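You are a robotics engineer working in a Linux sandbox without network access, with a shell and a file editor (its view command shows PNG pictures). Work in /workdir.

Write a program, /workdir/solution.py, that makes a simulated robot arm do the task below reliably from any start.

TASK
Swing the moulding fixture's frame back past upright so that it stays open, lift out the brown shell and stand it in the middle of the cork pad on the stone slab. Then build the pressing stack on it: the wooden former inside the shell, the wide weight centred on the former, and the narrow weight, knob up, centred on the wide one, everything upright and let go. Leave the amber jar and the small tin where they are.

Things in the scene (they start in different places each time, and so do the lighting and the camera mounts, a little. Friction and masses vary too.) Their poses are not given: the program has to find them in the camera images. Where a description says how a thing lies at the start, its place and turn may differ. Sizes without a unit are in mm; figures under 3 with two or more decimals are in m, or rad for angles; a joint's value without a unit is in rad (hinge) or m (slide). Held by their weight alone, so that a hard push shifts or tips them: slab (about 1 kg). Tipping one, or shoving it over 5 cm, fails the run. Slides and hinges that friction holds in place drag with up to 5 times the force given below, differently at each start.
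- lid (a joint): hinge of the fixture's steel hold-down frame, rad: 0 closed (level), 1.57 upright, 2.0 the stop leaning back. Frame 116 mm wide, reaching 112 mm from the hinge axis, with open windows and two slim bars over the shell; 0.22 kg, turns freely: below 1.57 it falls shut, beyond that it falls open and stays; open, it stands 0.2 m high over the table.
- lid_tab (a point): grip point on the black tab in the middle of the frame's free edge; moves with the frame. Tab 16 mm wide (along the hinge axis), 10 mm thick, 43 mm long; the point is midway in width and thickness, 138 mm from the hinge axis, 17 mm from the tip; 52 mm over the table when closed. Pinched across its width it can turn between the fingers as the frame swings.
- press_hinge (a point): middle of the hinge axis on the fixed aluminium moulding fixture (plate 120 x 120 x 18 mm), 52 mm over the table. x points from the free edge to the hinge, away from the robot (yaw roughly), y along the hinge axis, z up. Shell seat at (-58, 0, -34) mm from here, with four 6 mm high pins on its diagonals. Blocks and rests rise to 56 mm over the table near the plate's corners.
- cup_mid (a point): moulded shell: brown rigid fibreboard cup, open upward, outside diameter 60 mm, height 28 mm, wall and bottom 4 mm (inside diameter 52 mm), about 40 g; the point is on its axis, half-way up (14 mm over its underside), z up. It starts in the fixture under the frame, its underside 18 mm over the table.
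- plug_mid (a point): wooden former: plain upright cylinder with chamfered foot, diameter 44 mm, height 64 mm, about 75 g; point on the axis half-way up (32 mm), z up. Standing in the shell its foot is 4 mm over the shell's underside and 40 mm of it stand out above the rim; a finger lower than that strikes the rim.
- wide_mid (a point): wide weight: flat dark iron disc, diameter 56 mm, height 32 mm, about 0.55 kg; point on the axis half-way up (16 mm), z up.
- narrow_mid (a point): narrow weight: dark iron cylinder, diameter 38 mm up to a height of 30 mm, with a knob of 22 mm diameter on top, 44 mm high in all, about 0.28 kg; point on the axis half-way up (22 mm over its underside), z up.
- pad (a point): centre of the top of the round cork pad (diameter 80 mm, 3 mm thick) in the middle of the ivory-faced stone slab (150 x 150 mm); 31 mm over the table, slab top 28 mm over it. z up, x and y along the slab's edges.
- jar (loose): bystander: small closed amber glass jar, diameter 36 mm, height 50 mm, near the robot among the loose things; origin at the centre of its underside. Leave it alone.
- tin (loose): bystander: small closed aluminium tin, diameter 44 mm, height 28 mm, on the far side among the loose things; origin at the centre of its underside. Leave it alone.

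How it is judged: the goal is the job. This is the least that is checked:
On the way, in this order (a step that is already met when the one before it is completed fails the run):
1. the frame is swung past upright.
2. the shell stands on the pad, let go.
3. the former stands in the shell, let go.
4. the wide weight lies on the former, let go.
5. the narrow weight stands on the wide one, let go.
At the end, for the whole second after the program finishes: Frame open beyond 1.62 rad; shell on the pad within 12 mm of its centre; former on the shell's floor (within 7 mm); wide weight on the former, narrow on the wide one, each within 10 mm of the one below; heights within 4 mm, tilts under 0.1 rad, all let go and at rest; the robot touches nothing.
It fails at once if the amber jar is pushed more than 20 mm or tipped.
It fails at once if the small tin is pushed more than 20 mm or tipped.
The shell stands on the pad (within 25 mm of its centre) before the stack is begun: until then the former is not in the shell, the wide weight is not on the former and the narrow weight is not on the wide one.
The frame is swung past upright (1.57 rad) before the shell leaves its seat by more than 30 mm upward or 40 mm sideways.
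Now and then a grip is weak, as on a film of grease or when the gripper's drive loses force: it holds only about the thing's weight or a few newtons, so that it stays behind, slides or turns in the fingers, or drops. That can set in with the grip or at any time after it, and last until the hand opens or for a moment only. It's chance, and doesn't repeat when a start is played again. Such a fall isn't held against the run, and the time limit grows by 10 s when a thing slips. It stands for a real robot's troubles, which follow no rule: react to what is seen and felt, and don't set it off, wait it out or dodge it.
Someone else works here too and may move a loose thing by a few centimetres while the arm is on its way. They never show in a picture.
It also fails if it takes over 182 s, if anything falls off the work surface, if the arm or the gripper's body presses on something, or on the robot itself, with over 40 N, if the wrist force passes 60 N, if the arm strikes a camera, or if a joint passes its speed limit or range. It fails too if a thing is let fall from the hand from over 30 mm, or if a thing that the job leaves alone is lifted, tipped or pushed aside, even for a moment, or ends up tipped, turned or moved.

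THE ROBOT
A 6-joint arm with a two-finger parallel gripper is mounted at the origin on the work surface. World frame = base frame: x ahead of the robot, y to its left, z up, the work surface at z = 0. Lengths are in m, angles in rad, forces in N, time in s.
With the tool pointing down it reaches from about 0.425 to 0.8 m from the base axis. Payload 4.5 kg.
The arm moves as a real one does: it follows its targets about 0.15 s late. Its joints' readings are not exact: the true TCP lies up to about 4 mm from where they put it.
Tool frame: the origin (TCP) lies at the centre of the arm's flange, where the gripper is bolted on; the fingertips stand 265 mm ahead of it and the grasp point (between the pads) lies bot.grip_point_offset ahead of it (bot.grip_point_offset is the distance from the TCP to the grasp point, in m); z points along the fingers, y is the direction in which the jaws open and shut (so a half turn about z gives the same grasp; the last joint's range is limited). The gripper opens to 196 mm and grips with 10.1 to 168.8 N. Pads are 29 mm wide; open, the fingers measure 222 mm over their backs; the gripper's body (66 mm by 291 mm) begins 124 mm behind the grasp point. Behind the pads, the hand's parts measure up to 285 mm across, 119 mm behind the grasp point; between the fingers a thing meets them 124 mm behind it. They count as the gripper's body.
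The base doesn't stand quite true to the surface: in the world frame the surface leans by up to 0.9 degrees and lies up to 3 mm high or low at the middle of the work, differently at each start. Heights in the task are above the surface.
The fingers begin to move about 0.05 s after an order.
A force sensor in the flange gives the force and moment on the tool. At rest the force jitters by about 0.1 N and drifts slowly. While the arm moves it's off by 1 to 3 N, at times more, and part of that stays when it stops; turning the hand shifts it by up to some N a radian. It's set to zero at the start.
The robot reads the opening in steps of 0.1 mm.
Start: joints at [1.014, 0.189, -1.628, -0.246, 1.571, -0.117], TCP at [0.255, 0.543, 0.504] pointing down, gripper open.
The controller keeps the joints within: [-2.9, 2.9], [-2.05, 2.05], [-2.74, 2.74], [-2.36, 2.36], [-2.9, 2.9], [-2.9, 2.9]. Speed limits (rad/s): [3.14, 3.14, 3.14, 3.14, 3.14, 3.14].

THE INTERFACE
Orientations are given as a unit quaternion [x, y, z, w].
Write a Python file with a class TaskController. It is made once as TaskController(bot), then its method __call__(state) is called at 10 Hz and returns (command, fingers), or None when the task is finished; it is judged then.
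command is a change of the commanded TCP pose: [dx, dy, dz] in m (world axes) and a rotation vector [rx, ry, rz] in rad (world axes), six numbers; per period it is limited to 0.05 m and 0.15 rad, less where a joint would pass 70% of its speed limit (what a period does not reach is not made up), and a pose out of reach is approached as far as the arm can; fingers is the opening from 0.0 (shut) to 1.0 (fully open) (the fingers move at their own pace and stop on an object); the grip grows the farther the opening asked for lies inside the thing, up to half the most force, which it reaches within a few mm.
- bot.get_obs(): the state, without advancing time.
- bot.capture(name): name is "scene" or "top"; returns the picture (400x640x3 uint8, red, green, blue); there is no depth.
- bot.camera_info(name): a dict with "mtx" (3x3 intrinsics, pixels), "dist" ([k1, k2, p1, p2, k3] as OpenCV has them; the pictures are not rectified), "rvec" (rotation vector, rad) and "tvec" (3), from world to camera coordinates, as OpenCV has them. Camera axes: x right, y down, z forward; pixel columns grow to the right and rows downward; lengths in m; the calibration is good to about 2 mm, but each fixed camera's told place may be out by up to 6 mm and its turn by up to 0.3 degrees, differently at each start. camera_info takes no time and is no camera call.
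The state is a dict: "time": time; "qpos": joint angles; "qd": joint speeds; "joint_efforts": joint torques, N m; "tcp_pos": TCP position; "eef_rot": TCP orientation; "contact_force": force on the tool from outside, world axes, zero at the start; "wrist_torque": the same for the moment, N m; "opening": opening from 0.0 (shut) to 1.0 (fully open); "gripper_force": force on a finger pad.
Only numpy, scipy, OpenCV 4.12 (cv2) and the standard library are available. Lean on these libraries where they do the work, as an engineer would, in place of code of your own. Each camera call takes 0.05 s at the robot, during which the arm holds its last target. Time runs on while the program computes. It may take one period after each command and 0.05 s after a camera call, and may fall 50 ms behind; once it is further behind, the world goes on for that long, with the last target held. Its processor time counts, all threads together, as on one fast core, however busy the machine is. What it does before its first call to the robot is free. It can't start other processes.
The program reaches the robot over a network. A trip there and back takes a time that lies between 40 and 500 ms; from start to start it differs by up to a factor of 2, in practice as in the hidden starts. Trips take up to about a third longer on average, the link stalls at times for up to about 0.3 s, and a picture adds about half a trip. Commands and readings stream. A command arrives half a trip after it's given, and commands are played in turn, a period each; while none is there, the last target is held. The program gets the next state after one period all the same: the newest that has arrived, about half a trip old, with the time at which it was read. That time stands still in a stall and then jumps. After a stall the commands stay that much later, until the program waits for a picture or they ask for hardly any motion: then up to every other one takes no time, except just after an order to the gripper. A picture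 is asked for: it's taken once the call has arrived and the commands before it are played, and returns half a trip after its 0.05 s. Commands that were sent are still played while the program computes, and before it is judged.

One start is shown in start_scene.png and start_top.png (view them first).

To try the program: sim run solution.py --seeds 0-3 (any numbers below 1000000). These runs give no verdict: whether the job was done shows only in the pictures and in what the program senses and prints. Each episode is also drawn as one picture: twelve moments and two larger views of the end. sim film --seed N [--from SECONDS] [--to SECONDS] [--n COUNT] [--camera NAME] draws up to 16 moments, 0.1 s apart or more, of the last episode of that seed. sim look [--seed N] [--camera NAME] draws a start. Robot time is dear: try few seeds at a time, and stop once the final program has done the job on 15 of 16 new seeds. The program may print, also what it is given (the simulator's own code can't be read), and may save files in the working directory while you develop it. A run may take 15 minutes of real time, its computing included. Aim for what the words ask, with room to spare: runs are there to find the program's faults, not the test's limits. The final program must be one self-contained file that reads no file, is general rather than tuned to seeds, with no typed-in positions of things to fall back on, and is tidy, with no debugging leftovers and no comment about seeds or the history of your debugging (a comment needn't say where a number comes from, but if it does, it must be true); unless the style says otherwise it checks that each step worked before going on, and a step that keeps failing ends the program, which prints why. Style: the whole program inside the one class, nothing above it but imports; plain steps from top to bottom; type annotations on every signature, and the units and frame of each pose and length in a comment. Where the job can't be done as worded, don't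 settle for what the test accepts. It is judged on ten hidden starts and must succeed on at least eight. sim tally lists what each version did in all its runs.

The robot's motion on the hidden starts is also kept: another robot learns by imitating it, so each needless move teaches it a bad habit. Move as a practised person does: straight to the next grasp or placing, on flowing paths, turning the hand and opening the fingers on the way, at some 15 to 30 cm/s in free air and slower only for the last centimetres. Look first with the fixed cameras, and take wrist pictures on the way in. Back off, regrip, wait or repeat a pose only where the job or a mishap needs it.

View /workdir/start_scene.png

View /workdir/start_top.png

```bash
cd /workdir; ls -la; sim --help; sim run --help; sim look --help; nproc; python3 -c "import sys,cv2,scipy;print(sys.version,cv2.__version__,scipy.__version__)"
```

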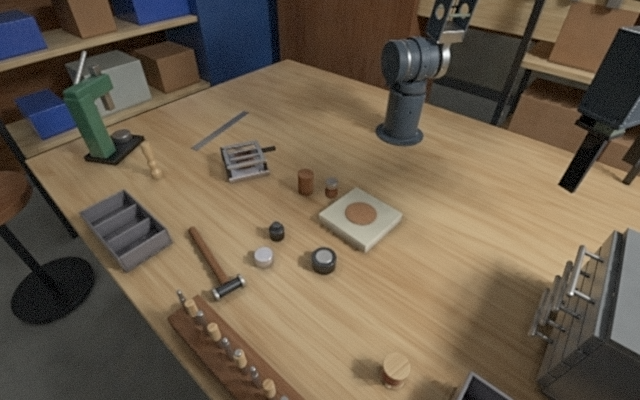

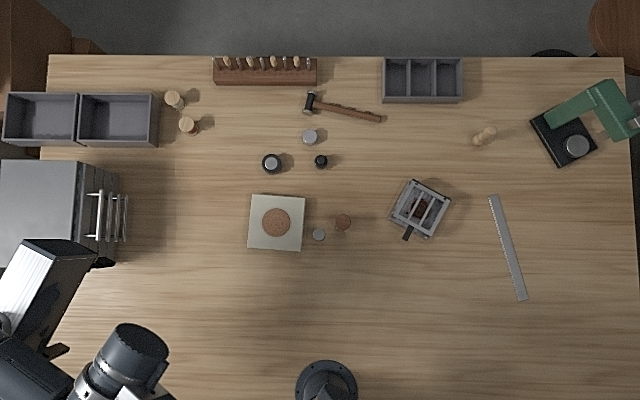

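```text
total 764
drwxr-xr-x  3 agent agent   4096 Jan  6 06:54 .
drwxr-xr-x 23 root  root    4096 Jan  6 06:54 ..
drwxr-xr-x  2 agent agent   4096 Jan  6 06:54 pics
-rw-r--r--  1 agent agent 398687 Jan  1  1970 start_scene.png
-rw-r--r--  1 agent agent 367023 Jan  1  1970 start_top.png
usage: sim [-h] {run,look,film,tally} ...

positional arguments:
  {run,look,film,tally}

options:
  -h, --help            show this help message and exit
usage: sim run [-h] [--seeds SEEDS] [--film] program

positional arguments:
  program

options:
  -h, --help     show this help message and exit
  --seeds SEEDS
  --film
usage: sim look [-h] [--seed SEED] [--camera CAMERA]

options:
  -h, --help       show this help message and exit
  --seed SEED
  --camera CAMERA
4
3.13.15 (main, Aug  5 2026, 12:25:43) [GCC 15.3.0] 4.12.0 1.16.1
```

```bash
cd /workdir; python3 -c "
import cv2,numpy as np
a=cv2.imread('start_top.png')[110:270,230:470];b=cv2.imread('start_scene.png')[125:285,190:430]
cv2.imwrite('z.png',np.vstack([cv2.resize(x,None,fx=5,fy=5,interpolation=cv2.INTER_CUBIC) for x in (a,b)]))"; sim look --seed 1; ls pics; sim film --help; sim tally; python3 -c "import matplotlib; print('mpl')"; pip list 2>/dev/null
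```

View /workdir/z.png

```text
picture: /workdir/pics/look_1.png
look_1.png
usage: sim film [-h] [--seed SEED] [--from START] [--to STOP] [--n N]
                [--camera CAMERA]

options:
  -h, --help       show this help message and exit
  --seed SEED
  --from START
  --to STOP
  --n N
  --camera CAMERA
no runs yet
Traceback (most recent call last):
  File "<string>", line 1, in <module>
    import matplotlib; print('mpl')
    ^^^^^^^^^^^^^^^^^
ModuleNotFoundError: No module named 'matplotlib'
```

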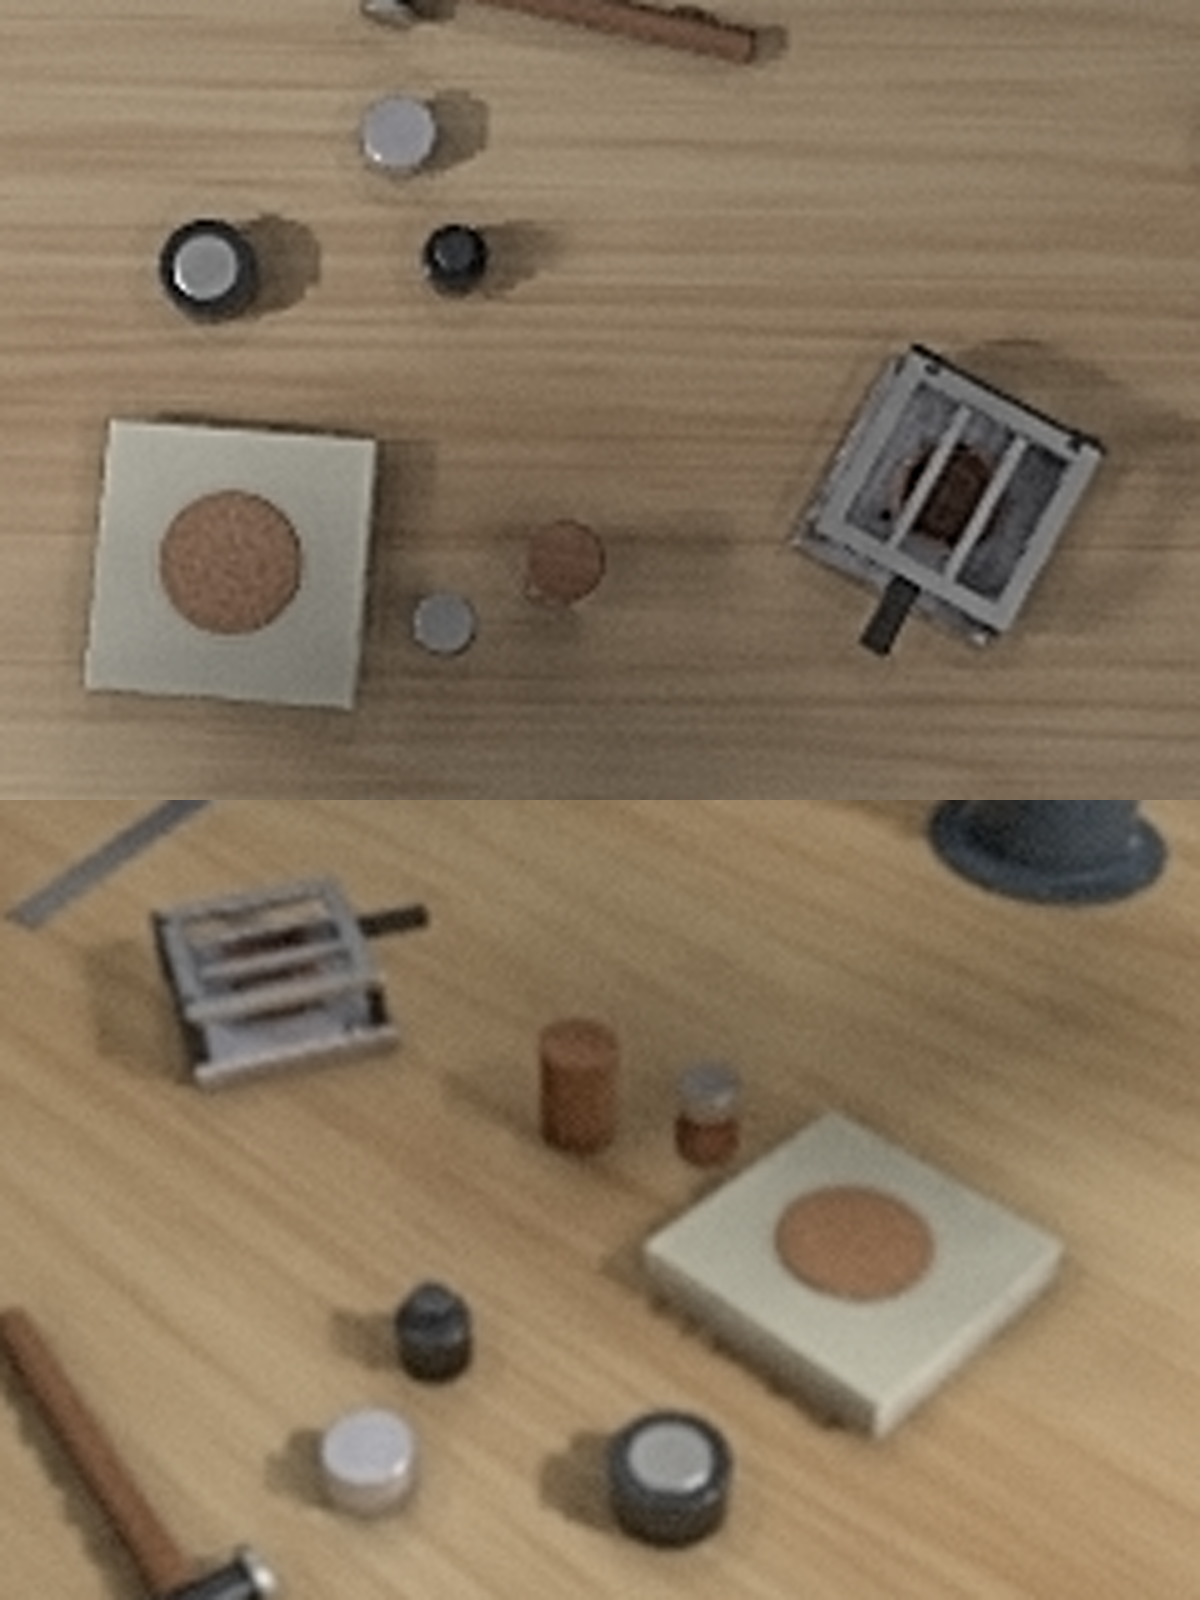

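View /workdir/pics/look_1.png

```bash
cd /workdir; python3 -c "
import cv2;print(cv2.imread('pics/look_1.png').shape)"; time sim look --seed 2 --camera top;  sim look --seed 2 --camera foo; ls pics;python3 -c "
import cv2,glob
for f in glob.glob('pics/*'):print(f,cv2.imread(f).shape)"
```

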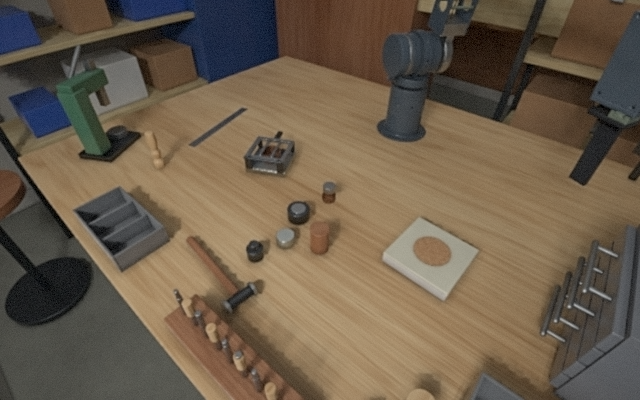

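```text
(400, 640, 3)
picture: /workdir/pics/look_2.png
look_1.png
look_2.png
pics/look_1.png (400, 640, 3)
pics/look_2.png (400, 640, 3)

real	0m2.656s
user	0m0.029s
sys	0m0.009s
refused: cameras: scene, top
```

```bash
cd /workdir; mkdir -p data; cat > probe.py <<'E'
import numpy as np, pickle, time, glob
class TaskController:
    def __init__(s,bot):
        s.bot=bot
    def __call__(s,st):
        b=s.bot
        d={'st':st,'off':b.grip_point_offset}
        for n in ('top','scene'):
            d[n+'_info']=b.camera_info(n); d[n]=[b.capture(n) for _ in range(2)]
        k=len(glob.glob('/workdir/data/p*.pkl'))
        pickle.dump(d,open('/workdir/data/p%d.pkl'%time.time_ns(),'wb'))
        print(st,d['off'],d['top_info'],d['scene_info'],b.get_obs()['time'])
        return None
E
time sim run probe.py --seeds 0-1; ls data pics
```

```text
seed 0: ran (1.77 s)
  peaks (forces smoothed over 0.04 s; joint_speed as a share of its limit): {'wrist_N': 0.03, 'joint_speed': 0.0}
  printed:
    {'time': 0.0, 'qpos': array([ 1.01399873,  0.18928255, -1.62876482, -0.24562039,  1.5708022 ,
           -0.11700768]), 'qd': array([ 0.00063716, -0.00026555, -0.00137913, -0.00080129, -0.00089162,
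            0.00021773]), 'joint_efforts': array([-1.31230836e-01, -3.74614330e+01,  2.91961962e+01, -8.19434197e+00,
           -1.68659751e-02,  1.61378934e-03]), 'tcp_pos': array([0.25543112, 0.54290481, 0.50301405]), 'eef_rot': array([ 8.44318790e-01,  5.35840570e-01, -7.35966219e-04,  3.50886979e-04]), 'contact_force': array([0., 0., 0.]), 'wrist_torque': array([-2.85252440e-05, -4.01359296e-04,  2.42786412e-04]), 'gripper_force': 0.0, 'opening': 1.0001221374045801} 0.2538 {'mtx': array([[418.30850076,   0.        , 312.62169031],
           [  0.        , 418.30850076, 197.33239554],
           [  0.        ,   0.        ,   1.        ]]), 'dist': array([0.01008792, 0.        , 0.        , 0.        , 0.        ]), 'rvec': array([ 2.14177577, -2.15844835,  0.13624106]), 'tvec': array([0.01854899, 0.53239063, 1.13513504])} {'mtx': array([[328.31910867,   0.        , 314.3502379 ],
           [  0.        , 328.31910867, 195.12450944],
           [  0.        ,   0.        ,   1.        ]]), 'dist': array([-0.05025315,  0.        ,  0.        ,  0.        ,  0.        ]), 'rvec': array([ 1.03409478,  2.38878434, -1.0444143 ]), 'tvec': array([ 0.32738749, -0.22306271,  1.17014991])} 0.4417
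seed 1: ran (1.77 s)
  peaks (forces smoothed over 0.04 s; joint_speed as a share of its limit): {'wrist_N': 0.03, 'joint_speed': 0.0}
  printed:
    {'time': 0.0, 'qpos': array([ 1.01400583,  0.18927912, -1.62877305, -0.24562399,  1.57080587,
           -0.1169984 ]), 'qd': array([-3.10414292e-04,  2.40351221e-04, -5.51663234e-04,  5.57741941e-05,
            8.37779933e-04,  5.34134615e-04]), 'joint_efforts': array([-4.43282141e-01, -3.69727906e+01,  2.93202931e+01, -8.23993994e+00,
           -3.07452948e-02,  3.65673862e-03]), 'tcp_pos': array([0.25542621, 0.5429053 , 0.50301258]), 'eef_rot': array([ 8.44319375e-01,  5.35839647e-01, -7.37296839e-04,  3.49501337e-04]), 'contact_force': array([0., 0., 0.]), 'wrist_torque': array([0.00465198, 0.00310114, 0.00175292]), 'gripper_force': 0.0, 'opening': 1.0001221374045801} 0.2538 {'mtx': array([[418.30850076,   0.        , 312.62169031],
           [  0.        , 418.30850076, 197.33239554],
           [  0.        ,   0.        ,   1.        ]]), 'dist': array([0.01008792, 0.        , 0.        , 0.        , 0.        ]), 'rvec': array([ 2.13211347, -2.17561793,  0.13823429]), 'tvec': array([0.04020985, 0.52819996, 1.15726324])} {'mtx': array([[328.31910867,   0.        , 314.3502379 ],
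           [  0.        , 328.31910867, 195.12450944],
           [  0.        ,   0.        ,   1.        ]]), 'dist': array([-0.05025315,  0.        ,  0.        ,  0.        ,  0.        ]), 'rvec': array([ 1.06871181,  2.33468148, -1.06179108]), 'tvec': array([ 0.30448118, -0.23400321,  1.15060955])} 0.4583
2 run
data:
p1799218549322880827.pkl
p1799218550398707025.pkl

pics:
look_1.png
look_2.png

real	0m4.516s
user	0m0.038s
sys	0m0.004s
```

```bash
cd /workdir; sed -i '/print(st/d' probe.py; sim run probe.py --seeds 2-31 | grep -c ran; cat > ld.py <<'E'
import pickle,glob,numpy as np,cv2
D=[pickle.load(open(f,'rb')) for f in sorted(glob.glob('/workdir/data/p*.pkl'))]
def proj(info,P):
    return cv2.projectPoints(np.asarray(P,float).reshape(-1,3),info['rvec'],info['tvec'],info['mtx'],info['dist'])[0].reshape(-1,2)
E
python3 -c "
from ld import *
print(len(D))
for d in D[:8]:
  for n in ('top','scene'):
    i=d[n+'_info'];R=cv2.Rodrigues(i['rvec'])[0];print(n,(-R.T@i['tvec']).round(3),R[2].round(3),end=' ')
  print(np.std(d['top'][0].astype(float)-d['top'][1])/1.414)
for k in range(2):
  t=[d['top'][0][90:300,170:490] for d in D[k*16:k*16+16]]
  cv2.imwrite('m%d.png'%k,cv2.resize(np.vstack([np.hstack(t[i*4:i*4+4]) for i in range(4)])[...,::-1],None,fx=1.5,fy=1.5,interpolation=cv2.INTER_CUBIC))
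t=[d['scene'][0][110:320,180:500] for d in D[:16]]
cv2.imwrite('m2.png',cv2.resize(np.vstack([np.hstack(t[i*4:i*4+4]) for i in range(4)])[...,::-1],None,fx=1.5,fy=1.5,interpolation=cv2.INTER_CUBIC))
"
```

View /workdir/m0.png

View /workdir/m1.png

View /workdir/m2.png

```text
30
32
top [0.375 0.03  1.216] [ 0.129 -0.    -0.992] scene [0.983 0.427 0.569] [-0.583 -0.485 -0.652] 2.7114312389418798
top [0.378 0.008 1.196] [ 0.132  0.005 -0.991] scene [0.973 0.443 0.619] [-0.548 -0.495 -0.674] 2.592410102947245
top [0.368 0.033 1.218] [ 0.139 -0.014 -0.99 ] scene [0.99  0.448 0.604] [-0.547 -0.513 -0.662] 2.7804475111603484
top [0.37  0.025 1.204] [ 0.128 -0.006 -0.992] scene [0.979 0.428 0.604] [-0.548 -0.506 -0.666] 2.711417269163018
top [0.366 0.024 1.216] [ 0.121  0.014 -0.992] scene [0.982 0.436 0.607] [-0.544 -0.501 -0.673] 2.850769926893069
top [0.372 0.019 1.222] [ 0.135  0.013 -0.991] scene [0.994 0.465 0.598] [-0.584 -0.502 -0.638] 2.7073172970260404
top [0.41  0.011 1.211] [ 0.106  0.001 -0.994] scene [0.981 0.44  0.605] [-0.562 -0.49  -0.666] 2.784740892352451
top [0.348 0.005 1.198] [ 0.152  0.029 -0.988] scene [0.963 0.424 0.584] [-0.549 -0.511 -0.662] 2.6764972202683843
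```

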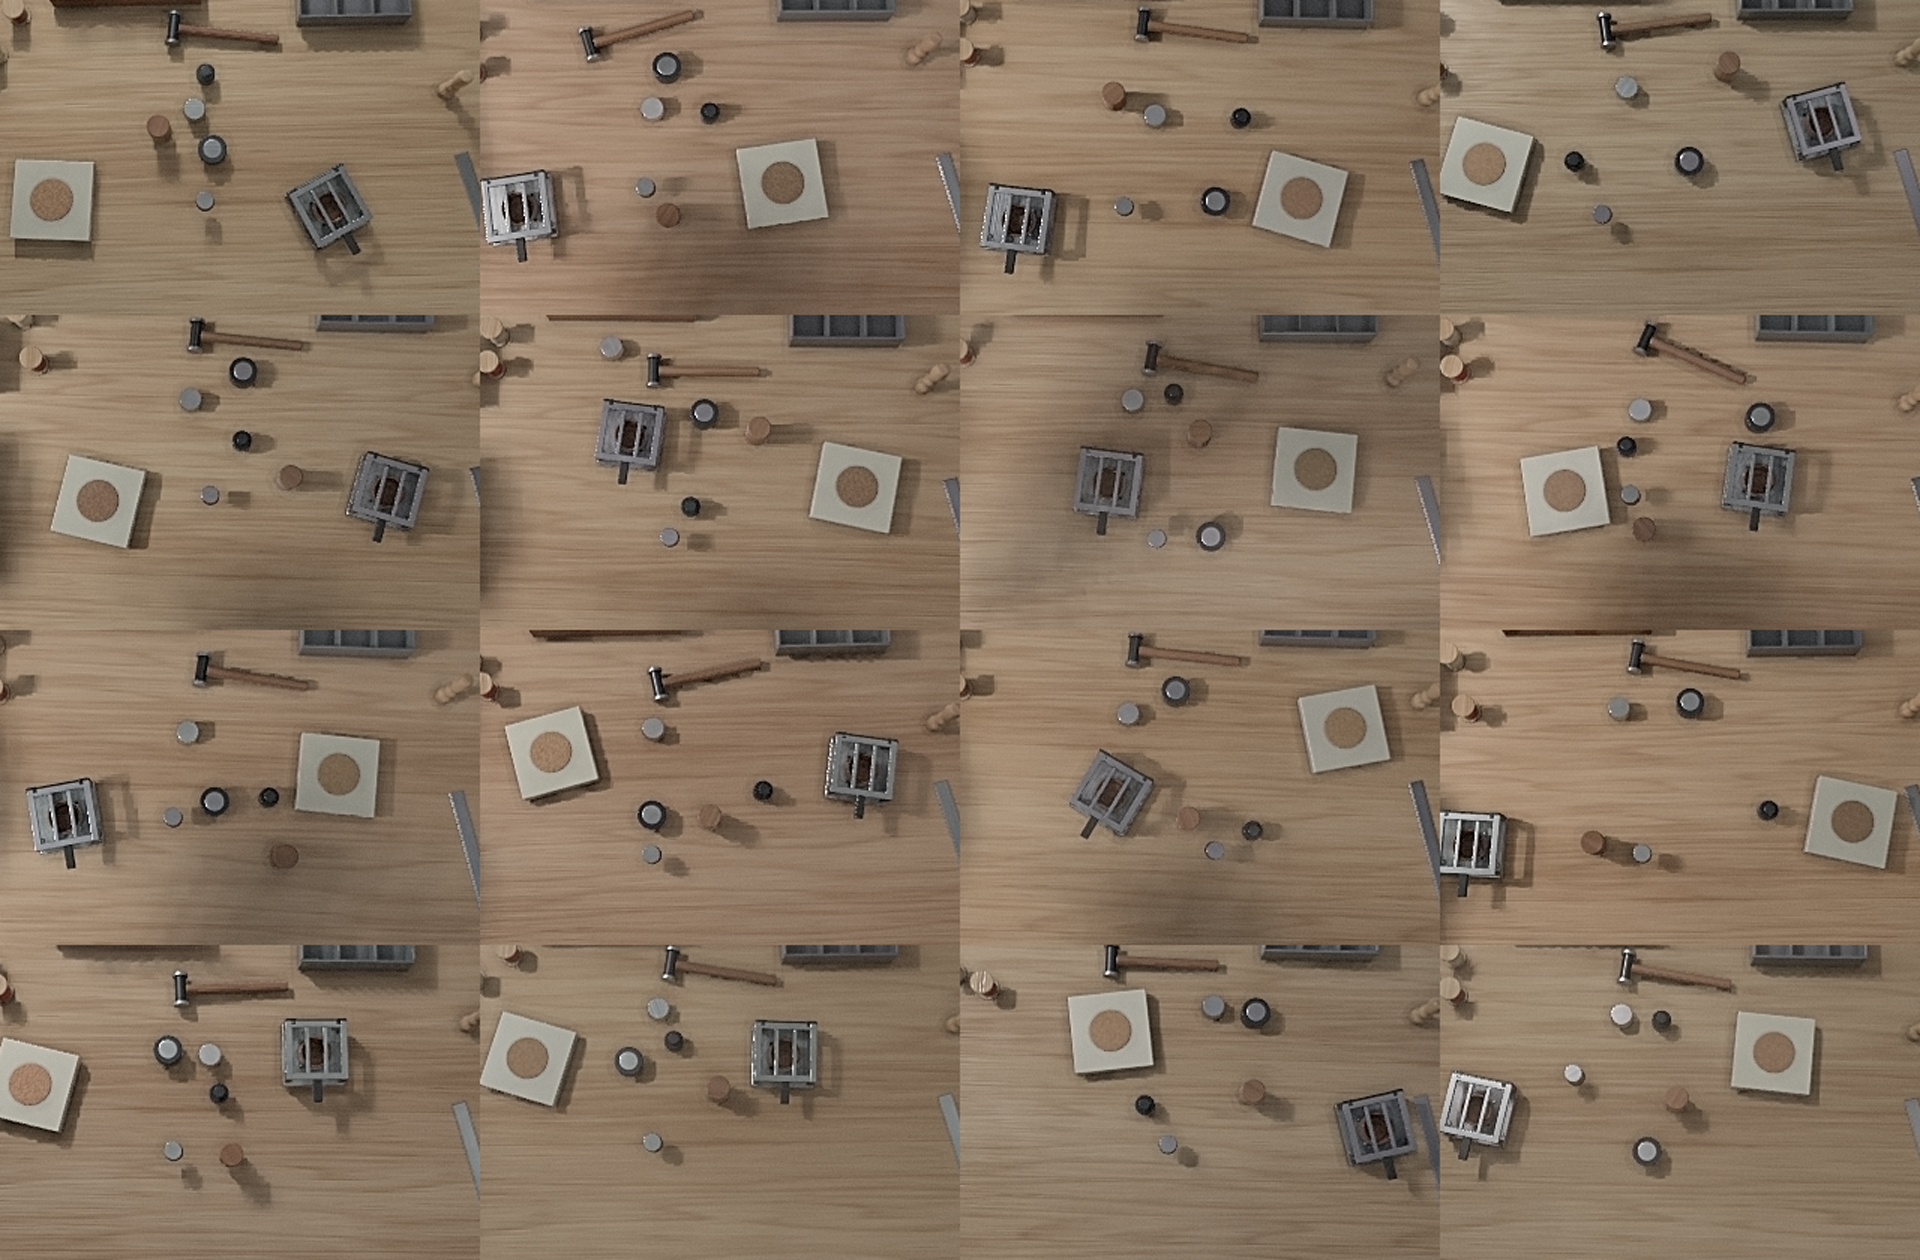

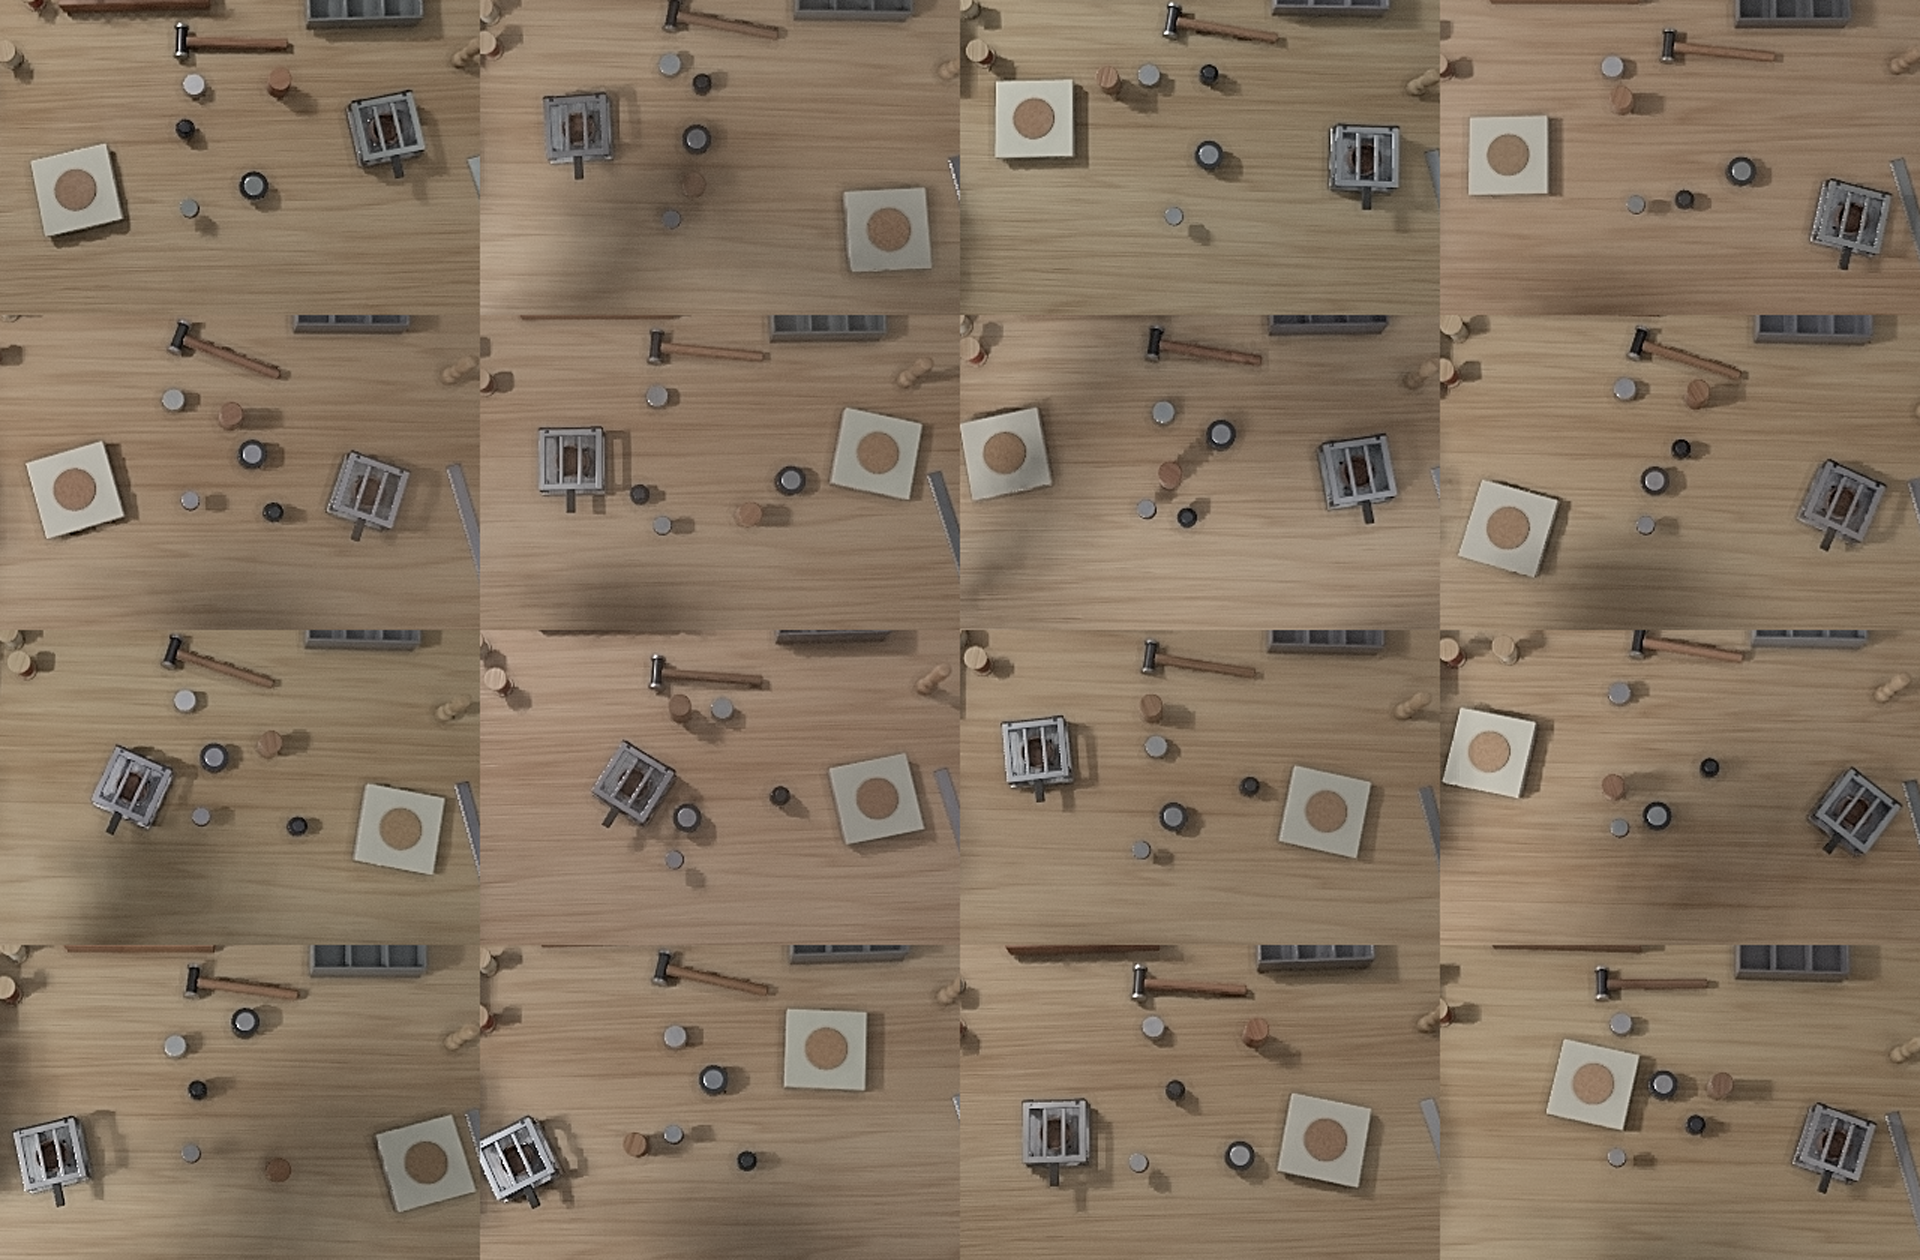

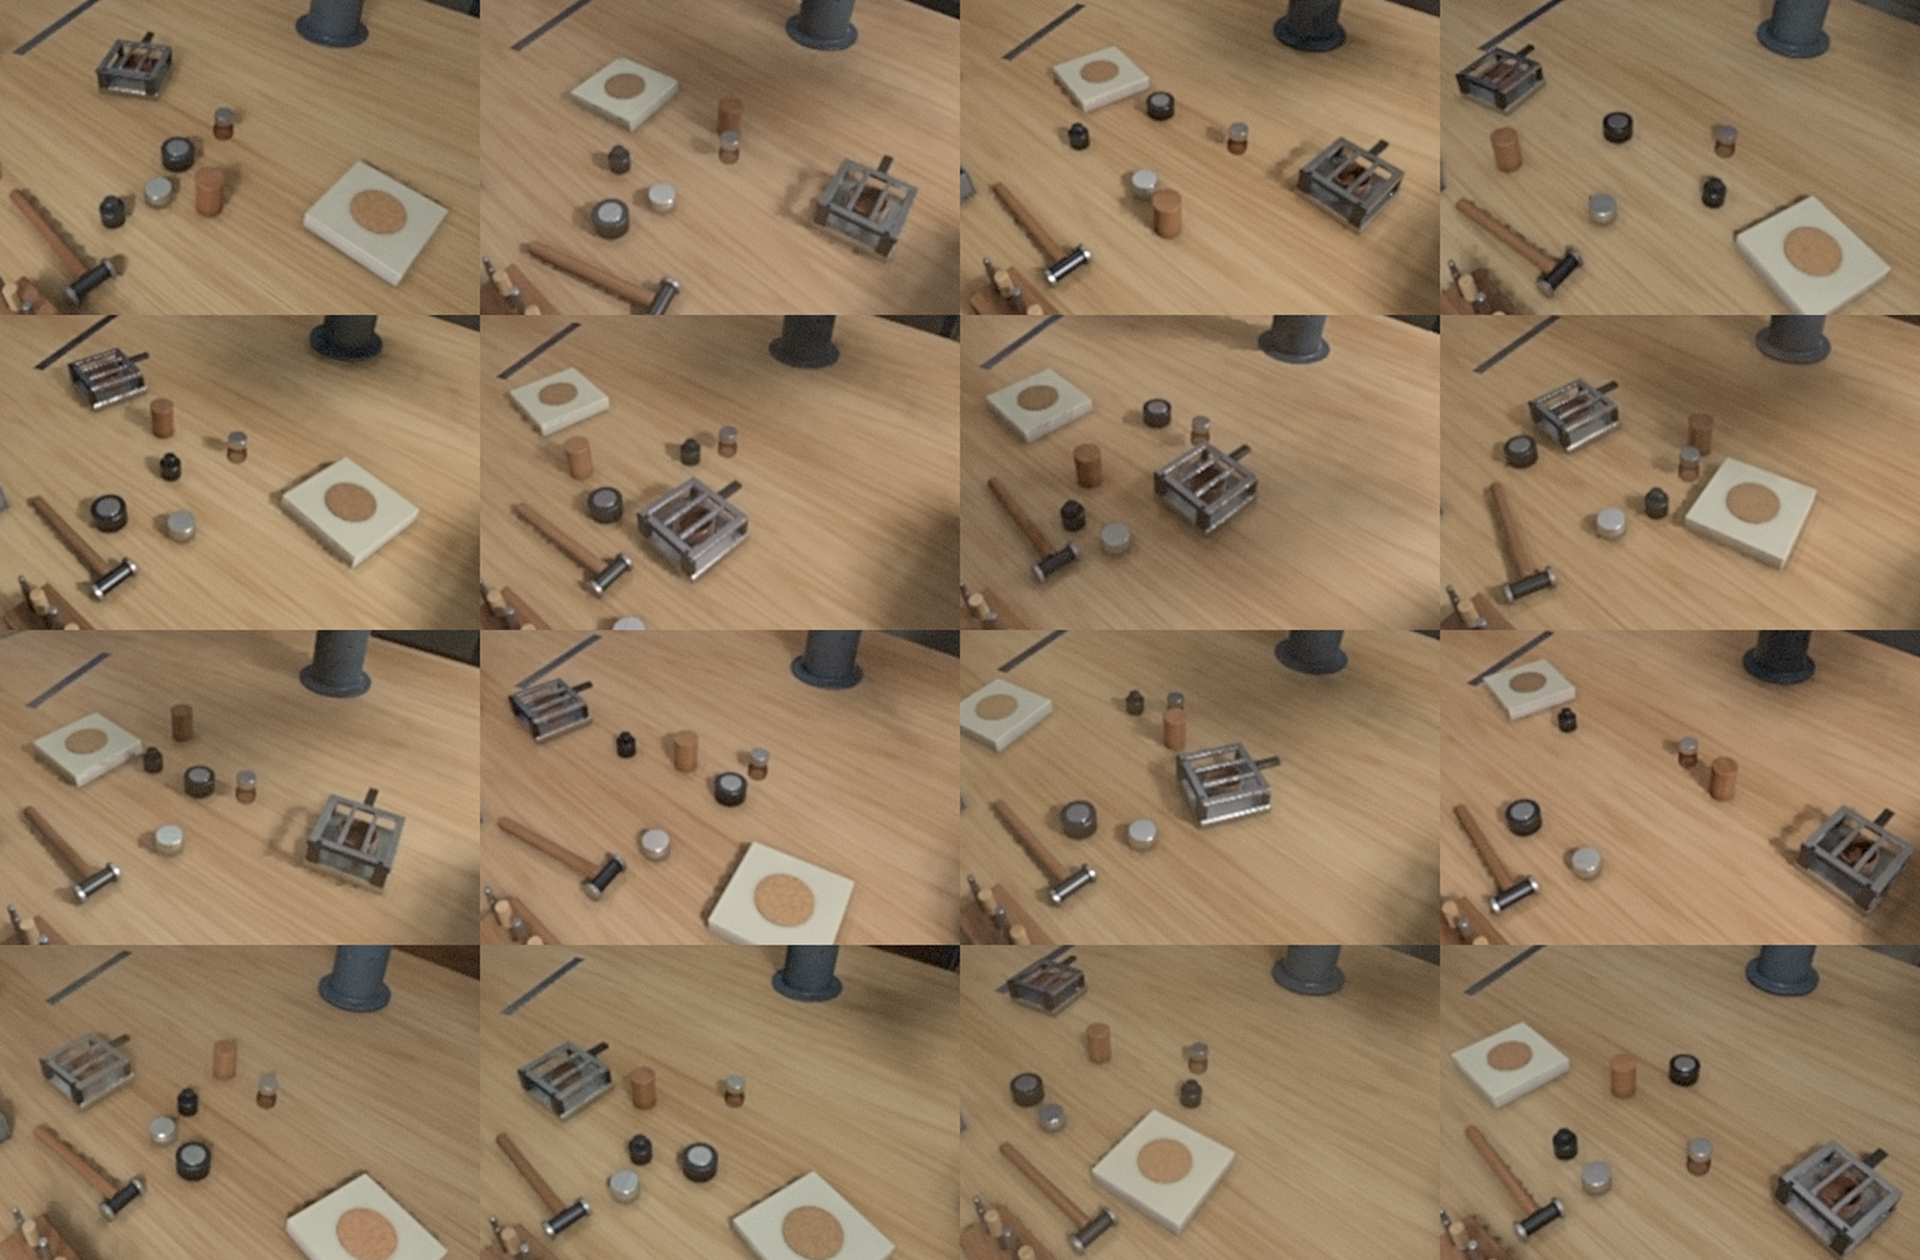

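```bash
cd /workdir; python3 -c "
from ld import *
def c(k,n,u,v,r=40,s=6):
    im=np.mean(D[k][n],0).astype(np.uint8)
    return cv2.resize(im[v-r:v+r,u-r:u+r],None,fx=s,fy=s,interpolation=cv2.INTER_CUBIC)
rows=[[c(0,'top',390,230),c(1,'top',197,232),c(13,'top',373,165),c(17,'top',235,178)],
[c(1,'scene',438,245),c(5,'scene',322,250),c(11,'scene',456,260),c(8,'scene',417,250)],
[c(0,'top',300,170),c(0,'scene',290,235),c(1,'scene',275,235),c(1,'scene',340,200)]]
cv2.imwrite('z.png',np.vstack([np.hstack(r) for r in rows])[...,::-1])
"
```

View /workdir/z.png

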